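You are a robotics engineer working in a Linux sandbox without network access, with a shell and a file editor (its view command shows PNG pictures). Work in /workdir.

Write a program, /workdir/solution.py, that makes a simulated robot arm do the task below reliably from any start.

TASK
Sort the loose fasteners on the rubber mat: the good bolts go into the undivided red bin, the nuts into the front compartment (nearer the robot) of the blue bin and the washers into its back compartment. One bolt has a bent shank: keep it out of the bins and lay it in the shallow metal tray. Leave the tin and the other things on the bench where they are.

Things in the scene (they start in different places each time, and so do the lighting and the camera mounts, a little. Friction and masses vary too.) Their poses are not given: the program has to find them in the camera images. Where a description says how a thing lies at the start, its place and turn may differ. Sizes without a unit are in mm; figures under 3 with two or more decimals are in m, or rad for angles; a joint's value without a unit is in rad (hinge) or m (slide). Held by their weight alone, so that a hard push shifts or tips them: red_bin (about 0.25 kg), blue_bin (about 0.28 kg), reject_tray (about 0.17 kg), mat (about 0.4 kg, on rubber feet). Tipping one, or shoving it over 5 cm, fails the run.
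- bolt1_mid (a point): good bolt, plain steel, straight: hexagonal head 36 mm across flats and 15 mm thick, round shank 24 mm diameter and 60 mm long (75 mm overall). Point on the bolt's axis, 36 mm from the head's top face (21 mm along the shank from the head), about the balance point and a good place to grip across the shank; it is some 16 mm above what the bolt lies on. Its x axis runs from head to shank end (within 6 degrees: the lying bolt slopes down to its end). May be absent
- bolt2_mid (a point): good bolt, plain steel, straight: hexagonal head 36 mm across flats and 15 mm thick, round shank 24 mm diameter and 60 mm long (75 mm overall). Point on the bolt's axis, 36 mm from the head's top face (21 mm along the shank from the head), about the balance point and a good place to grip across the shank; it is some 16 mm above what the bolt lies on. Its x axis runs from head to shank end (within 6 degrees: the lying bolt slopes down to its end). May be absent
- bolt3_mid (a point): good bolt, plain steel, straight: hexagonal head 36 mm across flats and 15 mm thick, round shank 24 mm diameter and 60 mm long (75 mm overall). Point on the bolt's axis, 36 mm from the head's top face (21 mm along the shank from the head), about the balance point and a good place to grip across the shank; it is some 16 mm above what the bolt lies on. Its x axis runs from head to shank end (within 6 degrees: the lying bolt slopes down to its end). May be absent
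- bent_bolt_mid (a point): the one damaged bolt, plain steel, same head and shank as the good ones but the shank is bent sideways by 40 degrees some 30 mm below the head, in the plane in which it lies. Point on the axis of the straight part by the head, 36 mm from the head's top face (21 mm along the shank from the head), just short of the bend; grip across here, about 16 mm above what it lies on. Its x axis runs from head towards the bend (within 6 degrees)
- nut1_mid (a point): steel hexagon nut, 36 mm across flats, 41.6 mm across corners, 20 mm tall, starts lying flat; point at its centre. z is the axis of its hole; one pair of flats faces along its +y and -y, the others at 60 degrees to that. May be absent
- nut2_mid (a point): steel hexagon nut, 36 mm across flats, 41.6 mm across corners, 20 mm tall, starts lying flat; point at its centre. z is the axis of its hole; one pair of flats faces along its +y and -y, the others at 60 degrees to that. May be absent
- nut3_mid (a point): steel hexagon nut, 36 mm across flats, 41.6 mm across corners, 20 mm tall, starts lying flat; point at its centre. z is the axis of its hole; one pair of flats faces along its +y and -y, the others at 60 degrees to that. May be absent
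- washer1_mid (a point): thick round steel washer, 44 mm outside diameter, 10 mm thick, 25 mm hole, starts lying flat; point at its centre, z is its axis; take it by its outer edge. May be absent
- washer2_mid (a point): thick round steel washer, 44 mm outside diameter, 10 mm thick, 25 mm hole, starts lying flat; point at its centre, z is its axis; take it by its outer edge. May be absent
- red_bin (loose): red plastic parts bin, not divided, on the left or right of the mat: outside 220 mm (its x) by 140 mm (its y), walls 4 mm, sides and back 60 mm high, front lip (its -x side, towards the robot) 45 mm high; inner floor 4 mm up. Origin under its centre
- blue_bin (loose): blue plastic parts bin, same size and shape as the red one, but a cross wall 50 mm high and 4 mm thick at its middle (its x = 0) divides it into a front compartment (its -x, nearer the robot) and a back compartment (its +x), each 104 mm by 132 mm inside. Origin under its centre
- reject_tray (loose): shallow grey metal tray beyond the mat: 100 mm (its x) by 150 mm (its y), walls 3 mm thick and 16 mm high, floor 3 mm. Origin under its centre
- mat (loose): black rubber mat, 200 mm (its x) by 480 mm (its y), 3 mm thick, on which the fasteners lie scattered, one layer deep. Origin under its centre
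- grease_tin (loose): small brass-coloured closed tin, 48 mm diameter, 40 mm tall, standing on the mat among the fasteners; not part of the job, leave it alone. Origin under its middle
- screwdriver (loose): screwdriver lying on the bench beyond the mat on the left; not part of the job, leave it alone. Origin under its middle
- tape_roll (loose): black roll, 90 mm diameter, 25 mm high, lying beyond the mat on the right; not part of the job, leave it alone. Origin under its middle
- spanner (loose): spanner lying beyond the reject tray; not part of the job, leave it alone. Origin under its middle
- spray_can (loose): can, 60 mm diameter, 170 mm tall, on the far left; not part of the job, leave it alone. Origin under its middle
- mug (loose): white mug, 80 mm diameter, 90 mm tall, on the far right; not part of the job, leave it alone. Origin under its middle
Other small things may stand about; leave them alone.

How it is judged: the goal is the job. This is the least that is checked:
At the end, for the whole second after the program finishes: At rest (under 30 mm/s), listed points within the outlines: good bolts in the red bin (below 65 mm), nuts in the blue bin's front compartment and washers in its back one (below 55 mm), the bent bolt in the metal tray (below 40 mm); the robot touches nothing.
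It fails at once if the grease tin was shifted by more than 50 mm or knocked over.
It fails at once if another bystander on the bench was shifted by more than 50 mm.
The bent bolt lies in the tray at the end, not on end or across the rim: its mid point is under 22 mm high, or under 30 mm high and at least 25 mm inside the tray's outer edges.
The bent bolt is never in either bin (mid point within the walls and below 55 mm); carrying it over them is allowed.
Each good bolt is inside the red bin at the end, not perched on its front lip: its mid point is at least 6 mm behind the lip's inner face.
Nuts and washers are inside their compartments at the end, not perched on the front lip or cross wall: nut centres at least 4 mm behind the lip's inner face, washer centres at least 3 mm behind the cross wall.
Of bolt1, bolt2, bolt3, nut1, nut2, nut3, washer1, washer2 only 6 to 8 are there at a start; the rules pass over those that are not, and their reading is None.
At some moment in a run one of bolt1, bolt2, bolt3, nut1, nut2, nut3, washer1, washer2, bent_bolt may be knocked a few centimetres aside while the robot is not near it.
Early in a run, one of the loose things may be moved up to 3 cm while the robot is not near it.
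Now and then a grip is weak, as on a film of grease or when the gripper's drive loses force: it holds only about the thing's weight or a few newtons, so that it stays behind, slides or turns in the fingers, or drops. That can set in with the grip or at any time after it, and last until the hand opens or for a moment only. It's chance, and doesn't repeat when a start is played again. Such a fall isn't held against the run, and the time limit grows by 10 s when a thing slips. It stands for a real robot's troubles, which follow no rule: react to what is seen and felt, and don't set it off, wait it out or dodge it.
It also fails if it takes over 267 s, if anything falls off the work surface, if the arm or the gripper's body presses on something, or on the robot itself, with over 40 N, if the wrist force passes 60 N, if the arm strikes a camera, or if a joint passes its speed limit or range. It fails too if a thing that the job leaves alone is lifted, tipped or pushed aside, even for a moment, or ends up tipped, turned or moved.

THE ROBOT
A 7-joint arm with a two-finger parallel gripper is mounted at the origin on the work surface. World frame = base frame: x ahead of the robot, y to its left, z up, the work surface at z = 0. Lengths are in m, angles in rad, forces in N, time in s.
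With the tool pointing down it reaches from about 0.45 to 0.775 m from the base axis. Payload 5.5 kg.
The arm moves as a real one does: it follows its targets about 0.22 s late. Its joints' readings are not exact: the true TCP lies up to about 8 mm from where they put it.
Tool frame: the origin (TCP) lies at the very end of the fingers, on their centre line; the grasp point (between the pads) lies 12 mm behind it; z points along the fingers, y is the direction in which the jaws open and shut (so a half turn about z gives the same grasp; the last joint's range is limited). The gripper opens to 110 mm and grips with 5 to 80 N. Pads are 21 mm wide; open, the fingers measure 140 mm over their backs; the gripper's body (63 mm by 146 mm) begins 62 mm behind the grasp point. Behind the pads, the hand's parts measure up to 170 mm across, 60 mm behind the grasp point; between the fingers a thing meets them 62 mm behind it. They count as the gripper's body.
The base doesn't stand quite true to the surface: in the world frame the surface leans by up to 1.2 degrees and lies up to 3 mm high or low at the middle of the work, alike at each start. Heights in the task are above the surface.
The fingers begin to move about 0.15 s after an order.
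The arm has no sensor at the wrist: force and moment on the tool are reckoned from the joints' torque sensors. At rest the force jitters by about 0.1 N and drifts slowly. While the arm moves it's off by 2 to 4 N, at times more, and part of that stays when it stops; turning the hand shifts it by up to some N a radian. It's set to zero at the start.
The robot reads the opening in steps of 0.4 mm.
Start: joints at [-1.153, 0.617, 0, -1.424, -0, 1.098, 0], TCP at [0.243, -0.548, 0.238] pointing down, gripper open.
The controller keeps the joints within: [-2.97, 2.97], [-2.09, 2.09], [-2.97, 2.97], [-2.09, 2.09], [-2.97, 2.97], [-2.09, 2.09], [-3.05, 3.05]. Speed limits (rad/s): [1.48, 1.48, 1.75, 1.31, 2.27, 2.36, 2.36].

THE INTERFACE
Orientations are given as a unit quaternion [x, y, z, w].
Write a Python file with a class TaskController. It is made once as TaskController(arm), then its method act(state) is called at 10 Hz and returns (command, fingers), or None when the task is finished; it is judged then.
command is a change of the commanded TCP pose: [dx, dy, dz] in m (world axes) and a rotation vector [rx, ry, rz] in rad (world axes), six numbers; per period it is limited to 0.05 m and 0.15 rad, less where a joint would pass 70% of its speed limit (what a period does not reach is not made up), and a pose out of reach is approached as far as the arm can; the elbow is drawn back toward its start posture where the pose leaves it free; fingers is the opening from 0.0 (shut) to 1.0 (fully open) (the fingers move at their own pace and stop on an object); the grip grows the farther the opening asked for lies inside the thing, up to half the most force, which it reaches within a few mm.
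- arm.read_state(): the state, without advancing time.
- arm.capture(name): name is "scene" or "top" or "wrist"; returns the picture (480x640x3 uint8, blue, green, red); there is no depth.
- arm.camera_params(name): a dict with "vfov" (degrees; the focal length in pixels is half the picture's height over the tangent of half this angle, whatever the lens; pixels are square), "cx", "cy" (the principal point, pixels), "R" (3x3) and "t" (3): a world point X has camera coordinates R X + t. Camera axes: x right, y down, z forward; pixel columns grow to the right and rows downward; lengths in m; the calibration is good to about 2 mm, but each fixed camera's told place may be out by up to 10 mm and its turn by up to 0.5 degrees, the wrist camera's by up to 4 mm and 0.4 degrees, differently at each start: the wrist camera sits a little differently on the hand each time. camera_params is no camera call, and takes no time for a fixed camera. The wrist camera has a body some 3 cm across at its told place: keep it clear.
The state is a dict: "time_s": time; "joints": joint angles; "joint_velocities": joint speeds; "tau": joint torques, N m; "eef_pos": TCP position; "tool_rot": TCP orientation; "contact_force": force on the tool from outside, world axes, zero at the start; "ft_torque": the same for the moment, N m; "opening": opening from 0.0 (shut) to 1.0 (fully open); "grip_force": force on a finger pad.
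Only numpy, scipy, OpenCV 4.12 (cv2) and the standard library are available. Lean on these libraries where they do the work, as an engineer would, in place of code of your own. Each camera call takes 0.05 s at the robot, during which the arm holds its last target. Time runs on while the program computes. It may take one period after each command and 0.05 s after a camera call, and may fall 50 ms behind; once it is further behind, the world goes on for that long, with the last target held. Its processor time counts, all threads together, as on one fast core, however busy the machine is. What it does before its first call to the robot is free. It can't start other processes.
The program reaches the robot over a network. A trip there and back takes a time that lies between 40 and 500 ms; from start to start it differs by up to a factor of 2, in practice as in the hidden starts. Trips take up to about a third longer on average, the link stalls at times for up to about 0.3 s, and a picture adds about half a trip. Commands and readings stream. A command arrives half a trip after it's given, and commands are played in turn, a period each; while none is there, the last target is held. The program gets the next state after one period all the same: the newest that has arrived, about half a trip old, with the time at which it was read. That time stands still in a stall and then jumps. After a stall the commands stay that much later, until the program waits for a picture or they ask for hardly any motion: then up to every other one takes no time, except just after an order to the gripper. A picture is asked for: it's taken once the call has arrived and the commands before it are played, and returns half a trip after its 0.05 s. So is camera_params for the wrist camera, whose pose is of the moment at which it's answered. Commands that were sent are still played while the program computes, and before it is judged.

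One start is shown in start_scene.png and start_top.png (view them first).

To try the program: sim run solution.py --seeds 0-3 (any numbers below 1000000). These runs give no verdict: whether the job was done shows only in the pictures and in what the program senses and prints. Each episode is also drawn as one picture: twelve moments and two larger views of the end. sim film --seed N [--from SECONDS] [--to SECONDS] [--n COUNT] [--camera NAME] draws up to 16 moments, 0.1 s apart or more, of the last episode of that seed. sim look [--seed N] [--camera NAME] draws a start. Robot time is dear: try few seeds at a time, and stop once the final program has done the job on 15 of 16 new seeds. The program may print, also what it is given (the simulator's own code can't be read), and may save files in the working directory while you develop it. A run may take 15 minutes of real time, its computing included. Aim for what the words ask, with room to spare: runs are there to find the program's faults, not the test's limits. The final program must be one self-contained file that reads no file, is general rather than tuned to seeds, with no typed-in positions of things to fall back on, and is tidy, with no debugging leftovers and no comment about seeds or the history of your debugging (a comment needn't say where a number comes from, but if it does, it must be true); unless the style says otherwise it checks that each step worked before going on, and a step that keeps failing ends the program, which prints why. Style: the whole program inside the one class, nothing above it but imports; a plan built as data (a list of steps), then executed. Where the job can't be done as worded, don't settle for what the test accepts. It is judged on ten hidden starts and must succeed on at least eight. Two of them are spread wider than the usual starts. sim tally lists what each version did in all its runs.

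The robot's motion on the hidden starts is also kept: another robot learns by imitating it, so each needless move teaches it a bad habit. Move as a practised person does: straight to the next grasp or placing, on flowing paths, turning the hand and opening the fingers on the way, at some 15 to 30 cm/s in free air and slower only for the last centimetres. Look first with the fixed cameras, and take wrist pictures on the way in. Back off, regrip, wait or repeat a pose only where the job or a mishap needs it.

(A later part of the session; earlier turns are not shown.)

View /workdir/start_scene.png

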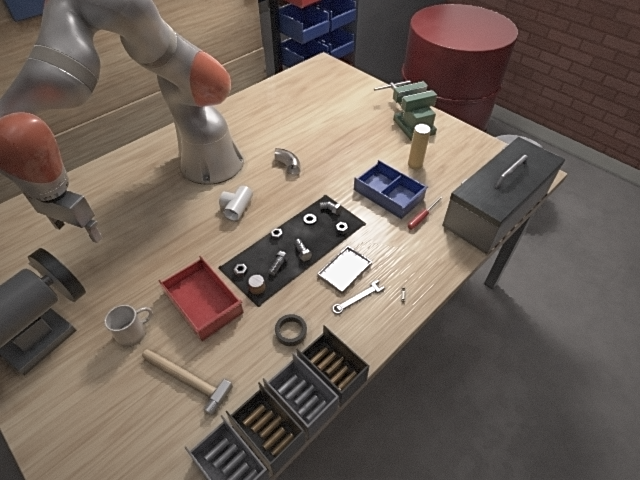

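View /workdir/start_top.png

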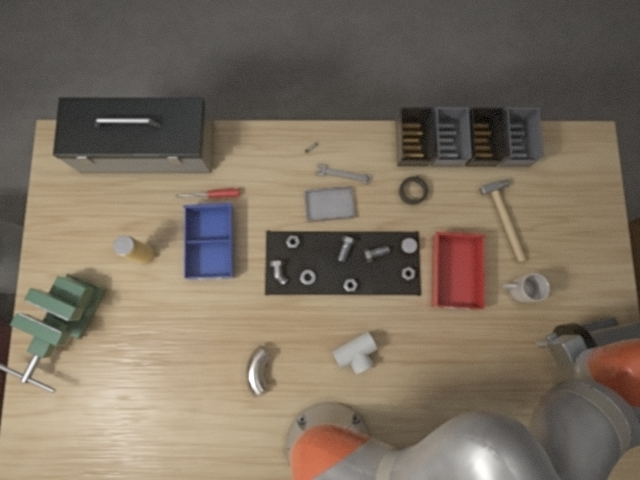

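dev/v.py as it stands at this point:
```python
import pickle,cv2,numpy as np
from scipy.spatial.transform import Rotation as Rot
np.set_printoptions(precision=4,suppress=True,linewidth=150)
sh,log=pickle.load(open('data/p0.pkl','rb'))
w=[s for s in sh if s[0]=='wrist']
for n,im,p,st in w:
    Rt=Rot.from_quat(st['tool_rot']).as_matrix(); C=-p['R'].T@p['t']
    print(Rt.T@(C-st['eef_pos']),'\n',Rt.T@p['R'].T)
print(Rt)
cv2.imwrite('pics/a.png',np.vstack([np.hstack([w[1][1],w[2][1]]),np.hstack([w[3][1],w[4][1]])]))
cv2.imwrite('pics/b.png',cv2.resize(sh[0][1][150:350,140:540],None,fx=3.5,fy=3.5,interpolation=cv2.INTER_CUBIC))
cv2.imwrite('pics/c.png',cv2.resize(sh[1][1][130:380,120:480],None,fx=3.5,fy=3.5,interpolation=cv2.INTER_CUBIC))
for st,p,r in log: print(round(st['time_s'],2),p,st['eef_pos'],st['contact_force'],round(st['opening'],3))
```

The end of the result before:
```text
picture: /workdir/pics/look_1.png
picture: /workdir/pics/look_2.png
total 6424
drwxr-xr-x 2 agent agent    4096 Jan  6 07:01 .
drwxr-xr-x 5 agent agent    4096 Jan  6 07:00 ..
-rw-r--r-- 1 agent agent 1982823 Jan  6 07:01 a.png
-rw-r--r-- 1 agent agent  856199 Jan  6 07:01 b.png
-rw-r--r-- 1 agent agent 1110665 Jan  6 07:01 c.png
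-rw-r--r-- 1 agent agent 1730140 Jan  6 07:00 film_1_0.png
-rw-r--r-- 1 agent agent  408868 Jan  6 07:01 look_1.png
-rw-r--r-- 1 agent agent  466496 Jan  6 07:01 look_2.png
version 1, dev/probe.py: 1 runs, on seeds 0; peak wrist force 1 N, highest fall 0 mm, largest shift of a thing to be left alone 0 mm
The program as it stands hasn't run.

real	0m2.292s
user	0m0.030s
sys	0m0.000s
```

```bash
cd /workdir; mkdir -p looks; for s in $(seq 1 30); do f=$(sim look --seed $s --camera top | awk '{print $2}'); mv $f looks/top_$s.png; f=$(sim look --seed $s --camera scene | awk '{print $2}'); mv $f looks/scene_$s.png; done
python3 -c "
import cv2,numpy as np
ims=[cv2.imread(f'looks/top_{s}.png') for s in range(1,31)]
print(ims[0].shape)
ims=[i[130:370,90:590] for i in ims]
cv2.imwrite('pics/a.png',np.vstack([np.hstack(ims[i:i+3]) for i in range(0,15,3)]))
cv2.imwrite('pics/b.png',np.vstack([np.hstack(ims[i:i+3]) for i in range(15,30,3)]))
ims=[cv2.imread(f'looks/scene_{s}.png')[100:400,80:480] for s in range(1,17)]
cv2.imwrite('pics/c.png',np.vstack([np.hstack(ims[i:i+4]) for i in range(0,16,4)]))
"
```

View /workdir/pics/a.png

View /workdir/pics/b.png

View /workdir/pics/c.png

```text
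(480, 640, 3)
```

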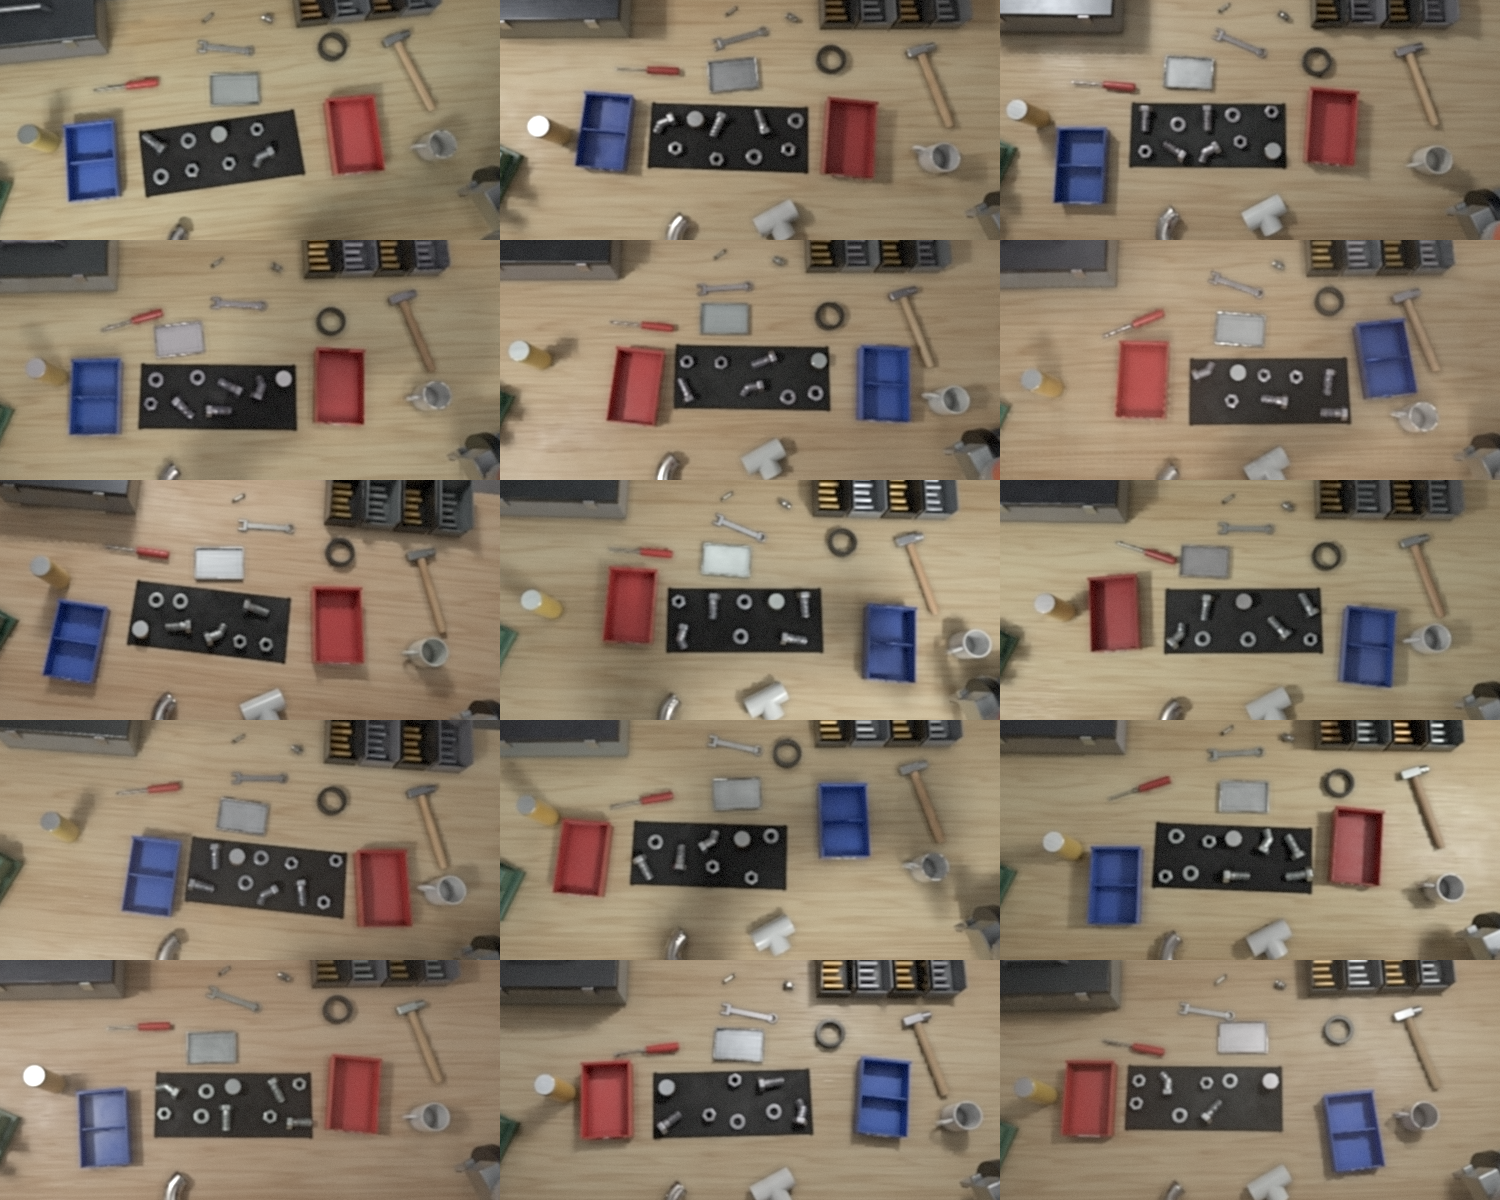

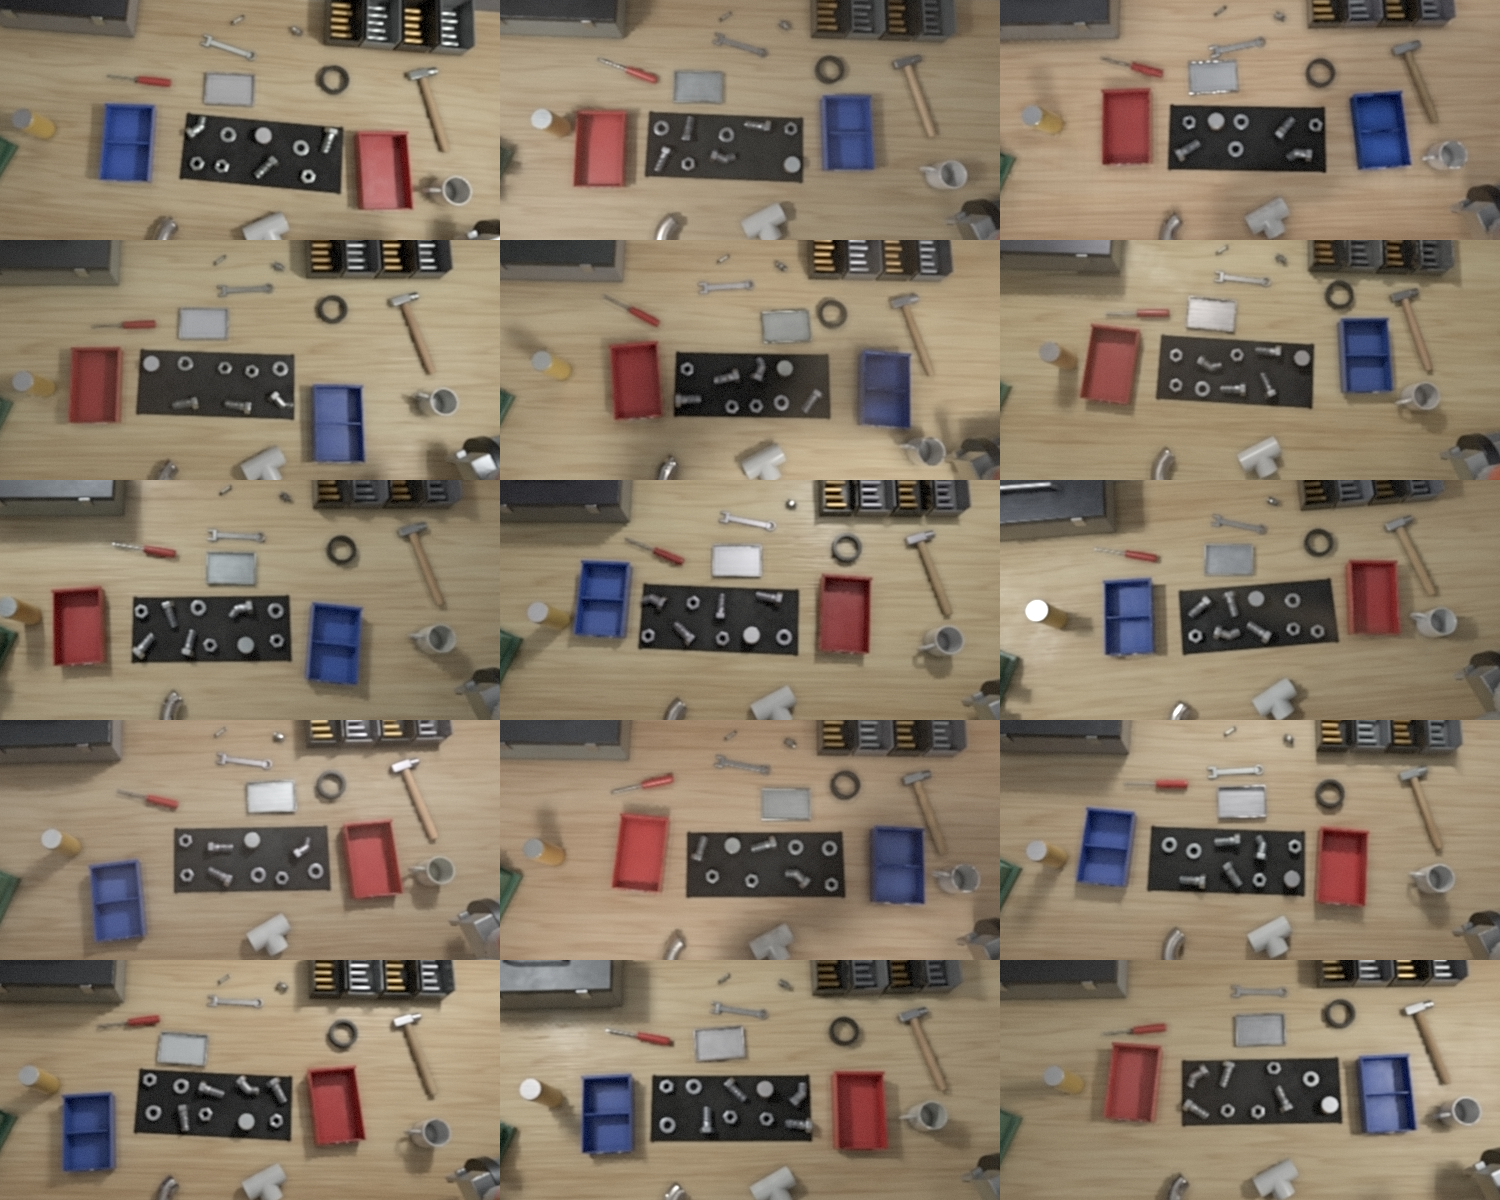

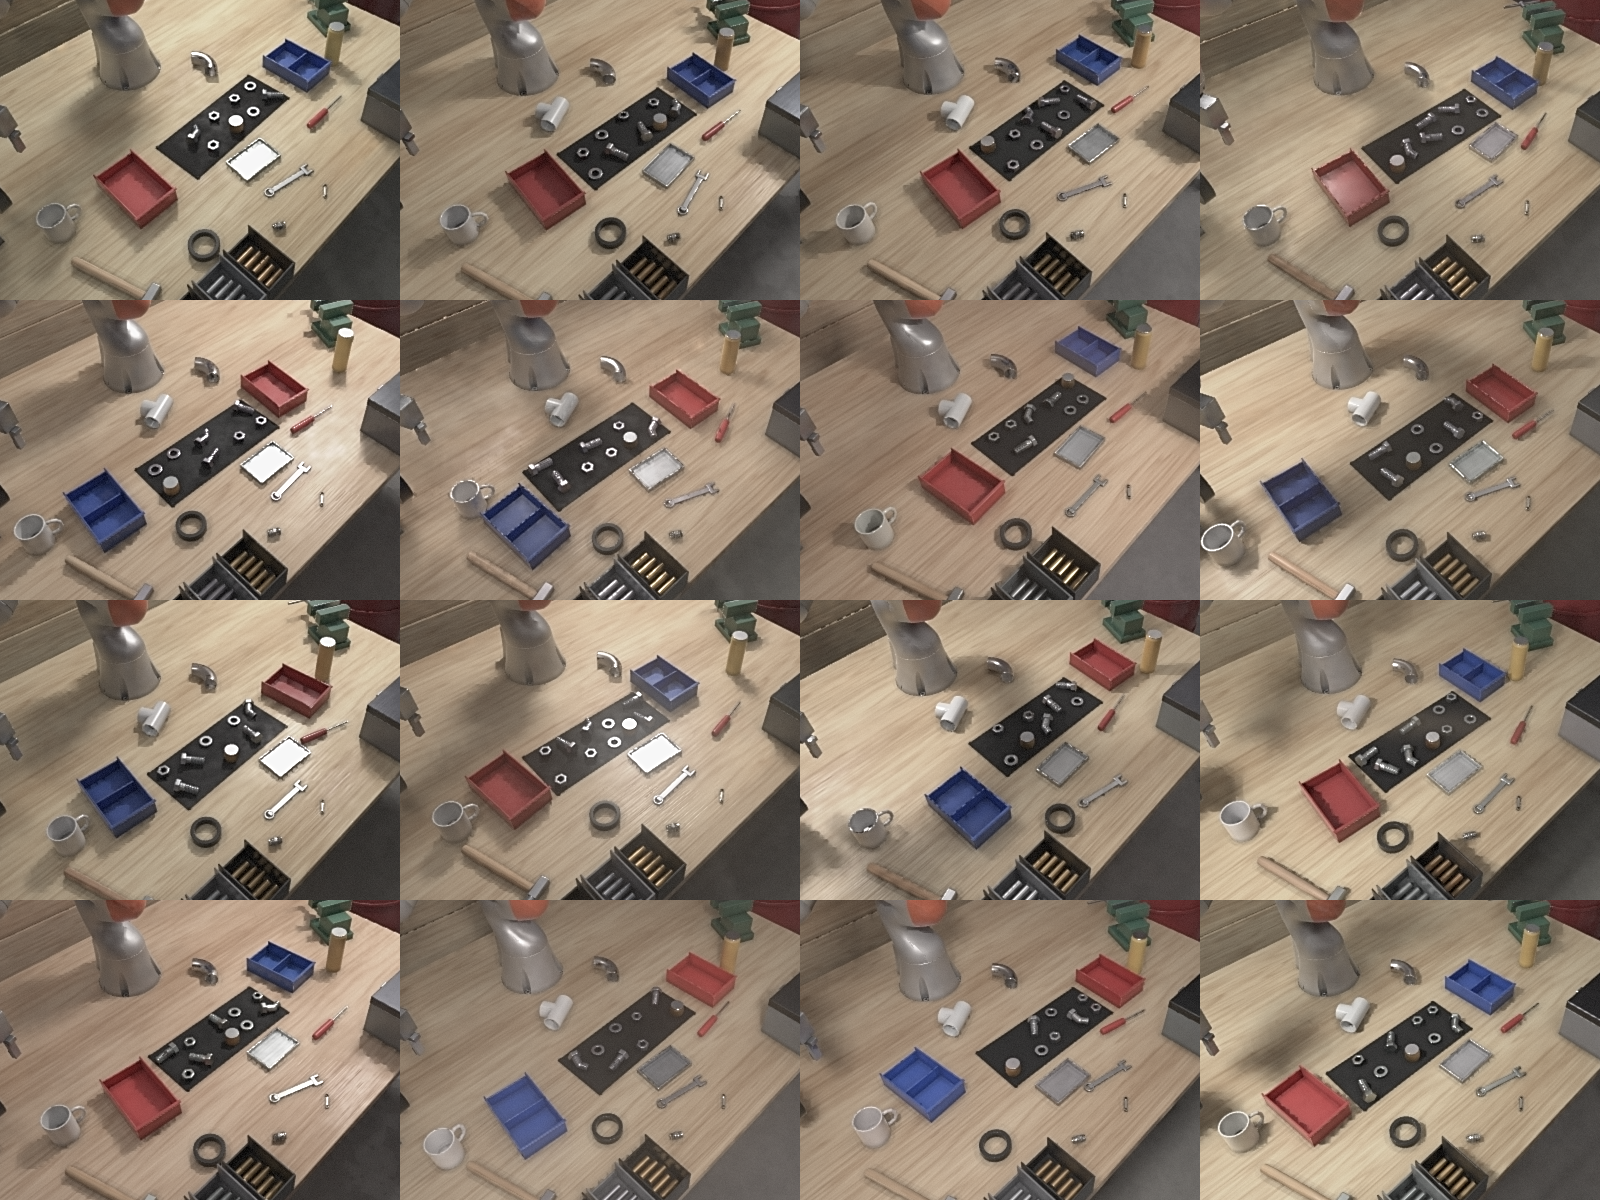

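```bash
cd /workdir; cat > dev/probe.py <<'E'
import numpy as np, cv2, pickle, time, os
from scipy.spatial.transform import Rotation as Rot
class TaskController:
    def __init__(s, arm):
        s.arm=arm; s.g=s.run(); s.log=[]; s.shots=[]
    def shot(s,n):
        s0=s.arm.read_state()
        im=s.arm.capture(n); s1=s.arm.read_state(); p=s.arm.camera_params(n); st=s.arm.read_state()
        s.shots.append((n,im,p,st,s0,s1))
        return s1['time_s']-s0['time_s'],st['time_s']-s1['time_s']
    def move(s,p,yaw,f,v=0.3):
        p=np.array(p); n=int(np.linalg.norm(p-s.p)/v*10*1.2)+5; a=s.p.copy()
        dr=(Rot.from_euler('z',yaw)*Rot.from_euler('y',np.pi)*s.R.inv()).as_rotvec(); s.R=Rot.from_rotvec(dr)*s.R; u0=0
        for i in range(1,n+1):
            u=i/n; u=u*u*(3-2*u); q=a+(p-a)*u; d=q-s.p; s.p=q
            yield list(d)+list(dr*(u-u0)),f
            u0=u
    def run(s):
        s.p=np.array(s.st['eef_pos']); s.R=Rot.from_quat(s.st['tool_rot'])
        print([np.round(s.shot(n),3) for n in ['top','scene','wrist']])
        yield from s.move((0.5,-0.25,0.2),0,0.6)
        for p in [(0.53,-0.16,0.095),(0.53,0.0,0.095),(0.53,0.16,0.095)]:
            yield from s.move(p,0,0.6)
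            print(np.round(s.shot('wrist'),3))
            for i in range(4): yield [0]*6,0.6
            s.shot('wrist')
        s.shot('top')
        k=len(os.listdir('/workdir/data'))
        pickle.dump((s.shots,s.log),open(f'/workdir/data/p{k}_{int(s.shots[0][2]["cx"]*1000)}.pkl','wb'))
    def act(s,st):
        s.st=st
        r=next(s.g,None); s.log.append((st,s.p.copy(),r)); return r
E
sim run dev/probe.py --seeds 1-8 | grep -v drawn; ls data
cat > dev/v.py <<'E'
import pickle,cv2,numpy as np,glob
from scipy.spatial.transform import Rotation as Rot
np.set_printoptions(precision=4,suppress=True,linewidth=150)
A=[];B=[]
for f in sorted(glob.glob('data/p*_*.pkl')):
    sh,log=pickle.load(open(f,'rb'))
    w=[s for s in sh if s[0]=='wrist']
    n,im,p,st=w[0][:4]
    Rt=Rot.from_quat(st['tool_rot']).as_matrix(); C=-p['R'].T@p['t']
    print(f,Rt.T@(C-st['eef_pos']),Rot.from_matrix(Rt.T@p['R'].T).as_euler('xyz',degrees=True),p['vfov'],p['cx'],p['cy'])
    p=sh[0][2]; print('   top',-p['R'].T@p['t'],p['vfov'],p['cx'],p['cy'])
    A.append(im); B.append(np.hstack([w[i][1][:400] for i in (2,4,6)]))
cv2.imwrite('pics/a.png',np.vstack([np.hstack([a[200:] for a in A[i:i+2]]) for i in range(0,8,2)]))
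cv2.imwrite('pics/b.png',np.vstack(B[:4]));cv2.imwrite('pics/c.png',np.vstack(B[4:]))
E
python3 dev/v.py
```

View /workdir/pics/a.png

View /workdir/pics/b.png

View /workdir/pics/c.png

```text
seed 1: ran (9.28 s)
  peaks (forces smoothed over 0.04 s; joint_speed as a share of its limit): {'wrist_N': 1.28, 'joint_speed': 0.28}
  printed:
    [array([0.1, 0. ]), array([0.117, 0.   ]), array([0.117, 0.058])]
    [0.142 0.058]
    [0.133 0.042]
    [0.125 0.058]
seed 2: ran (9.76 s)
  peaks (forces smoothed over 0.04 s; joint_speed as a share of its limit): {'wrist_N': 1.33, 'joint_speed': 0.27}
  printed:
    [array([0.225, 0.   ]), array([0.142, 0.   ]), array([0.142, 0.058])]
    [0.15 0.05]
    [0.225 0.05 ]
    [0.15 0.05]
seed 3: ran (9.71 s)
  peaks (forces smoothed over 0.04 s; joint_speed as a share of its limit): {'wrist_N': 1.29, 'joint_speed': 0.28}
  printed:
    [array([0.117, 0.   ]), array([0.158, 0.   ]), array([0.142, 0.075])]
    [0.158 0.058]
    [0.167 0.058]
    [0.217 0.067]
seed 4: ran (9.77 s)
  peaks (forces smoothed over 0.04 s; joint_speed as a share of its limit): {'wrist_N': 1.8, 'joint_speed': 0.28}
  printed:
    [array([0.108, 0.   ]), array([0.142, 0.   ]), array([0.15 , 0.058])]
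    [0.192 0.058]
    [0.133 0.075]
    [0.15  0.058]
seed 5: ran (9.53 s)
  peaks (forces smoothed over 0.04 s; joint_speed as a share of its limit): {'wrist_N': 1.3, 'joint_speed': 0.27}
  printed:
    [array([0.1, 0. ]), array([0.275, 0.   ]), array([0.117, 0.058])]
    [0.142 0.125]
    [0.133 0.058]
    [0.133 0.05 ]
seed 6: ran (9.97 s)
  peaks (forces smoothed over 0.04 s; joint_speed as a share of its limit): {'wrist_N': 1.95, 'joint_speed': 0.28}
  printed:
    [array([0.117, 0.   ]), array([0.158, 0.   ]), array([0.15 , 0.067])]
    [0.317 0.067]
    [0.167 0.083]
    [0.167 0.075]
seed 7: ran (9.92 s)
  peaks (forces smoothed over 0.04 s; joint_speed as a share of its limit): {'wrist_N': 2.55, 'joint_speed': 0.28}
  printed:
    [array([0.108, 0.   ]), array([0.167, 0.   ]), array([0.158, 0.067])]
    [0.25  0.067]
    [0.175 0.067]
    [0.175 0.075]
seed 8: ran (9.58 s)
  peaks (forces smoothed over 0.04 s; joint_speed as a share of its limit): {'wrist_N': 1.83, 'joint_speed': 0.28}
  printed:
    [array([0.108, 0.   ]), array([0.142, 0.   ]), array([0.117, 0.058])]
    [0.325 0.058]
    [0.133 0.05 ]
    [0.133 0.05 ]
8 run
p0.pkl
p1_314126.pkl
p2_314126.pkl
p3_314126.pkl
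p4_314126.pkl
p5_314126.pkl
p6_314126.pkl
p7_314126.pkl
p8_314126.pkl
data/p1_314126.pkl [-0.073  -0.0153 -0.1377] [-16.6906  -0.0006 -89.9812] 70.7483552481111 319.7817785999137 239.9230334453836
   top [0.3423 0.0703 1.3815] 55.02344491502449 314.12683569275396 241.5407072870767
data/p2_314126.pkl [-0.073  -0.0153 -0.1377] [-16.6906  -0.0006 -89.9817] 70.7483552481111 319.7817785999137 239.9230334453836
   top [0.3732 0.0353 1.4178] 55.02344491502449 314.12683569275396 241.5407072870767
data/p3_314126.pkl [-0.073  -0.0153 -0.1377] [-16.6908  -0.0007 -89.9811] 70.7483552481111 319.7817785999137 239.9230334453836
   top [0.359  0.0419 1.4026] 55.02344491502449 314.12683569275396 241.5407072870767
data/p4_314126.pkl [-0.073  -0.0153 -0.1377] [-16.6907  -0.001  -89.9818] 70.7483552481111 319.7817785999137 239.9230334453836
   top [0.3437 0.0398 1.3872] 55.02344491502449 314.12683569275396 241.5407072870767
data/p5_314126.pkl [-0.073  -0.0153 -0.1377] [-16.6907  -0.0006 -89.9814] 70.7483552481111 319.7817785999137 239.9230334453836
   top [0.3488 0.0489 1.412 ] 55.02344491502449 314.12683569275396 241.5407072870767
data/p6_314126.pkl [-0.073  -0.0153 -0.1377] [-16.6908  -0.0008 -89.9812] 70.7483552481111 319.7817785999137 239.9230334453836
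   top [0.3277 0.0477 1.3907] 55.02344491502449 314.12683569275396 241.5407072870767
data/p7_314126.pkl [-0.073  -0.0153 -0.1377] [-16.6911  -0.0008 -89.9818] 70.7483552481111 319.7817785999137 239.9230334453836
   top [0.3383 0.054  1.3821] 55.02344491502449 314.12683569275396 241.5407072870767
data/p8_314126.pkl [-0.073  -0.0153 -0.1377] [-16.6904  -0.0005 -89.9821] 70.7483552481111 319.7817785999137 239.9230334453836
   top [0.3453 0.0606 1.4185] 55.02344491502449 314.12683569275396 241.5407072870767
```

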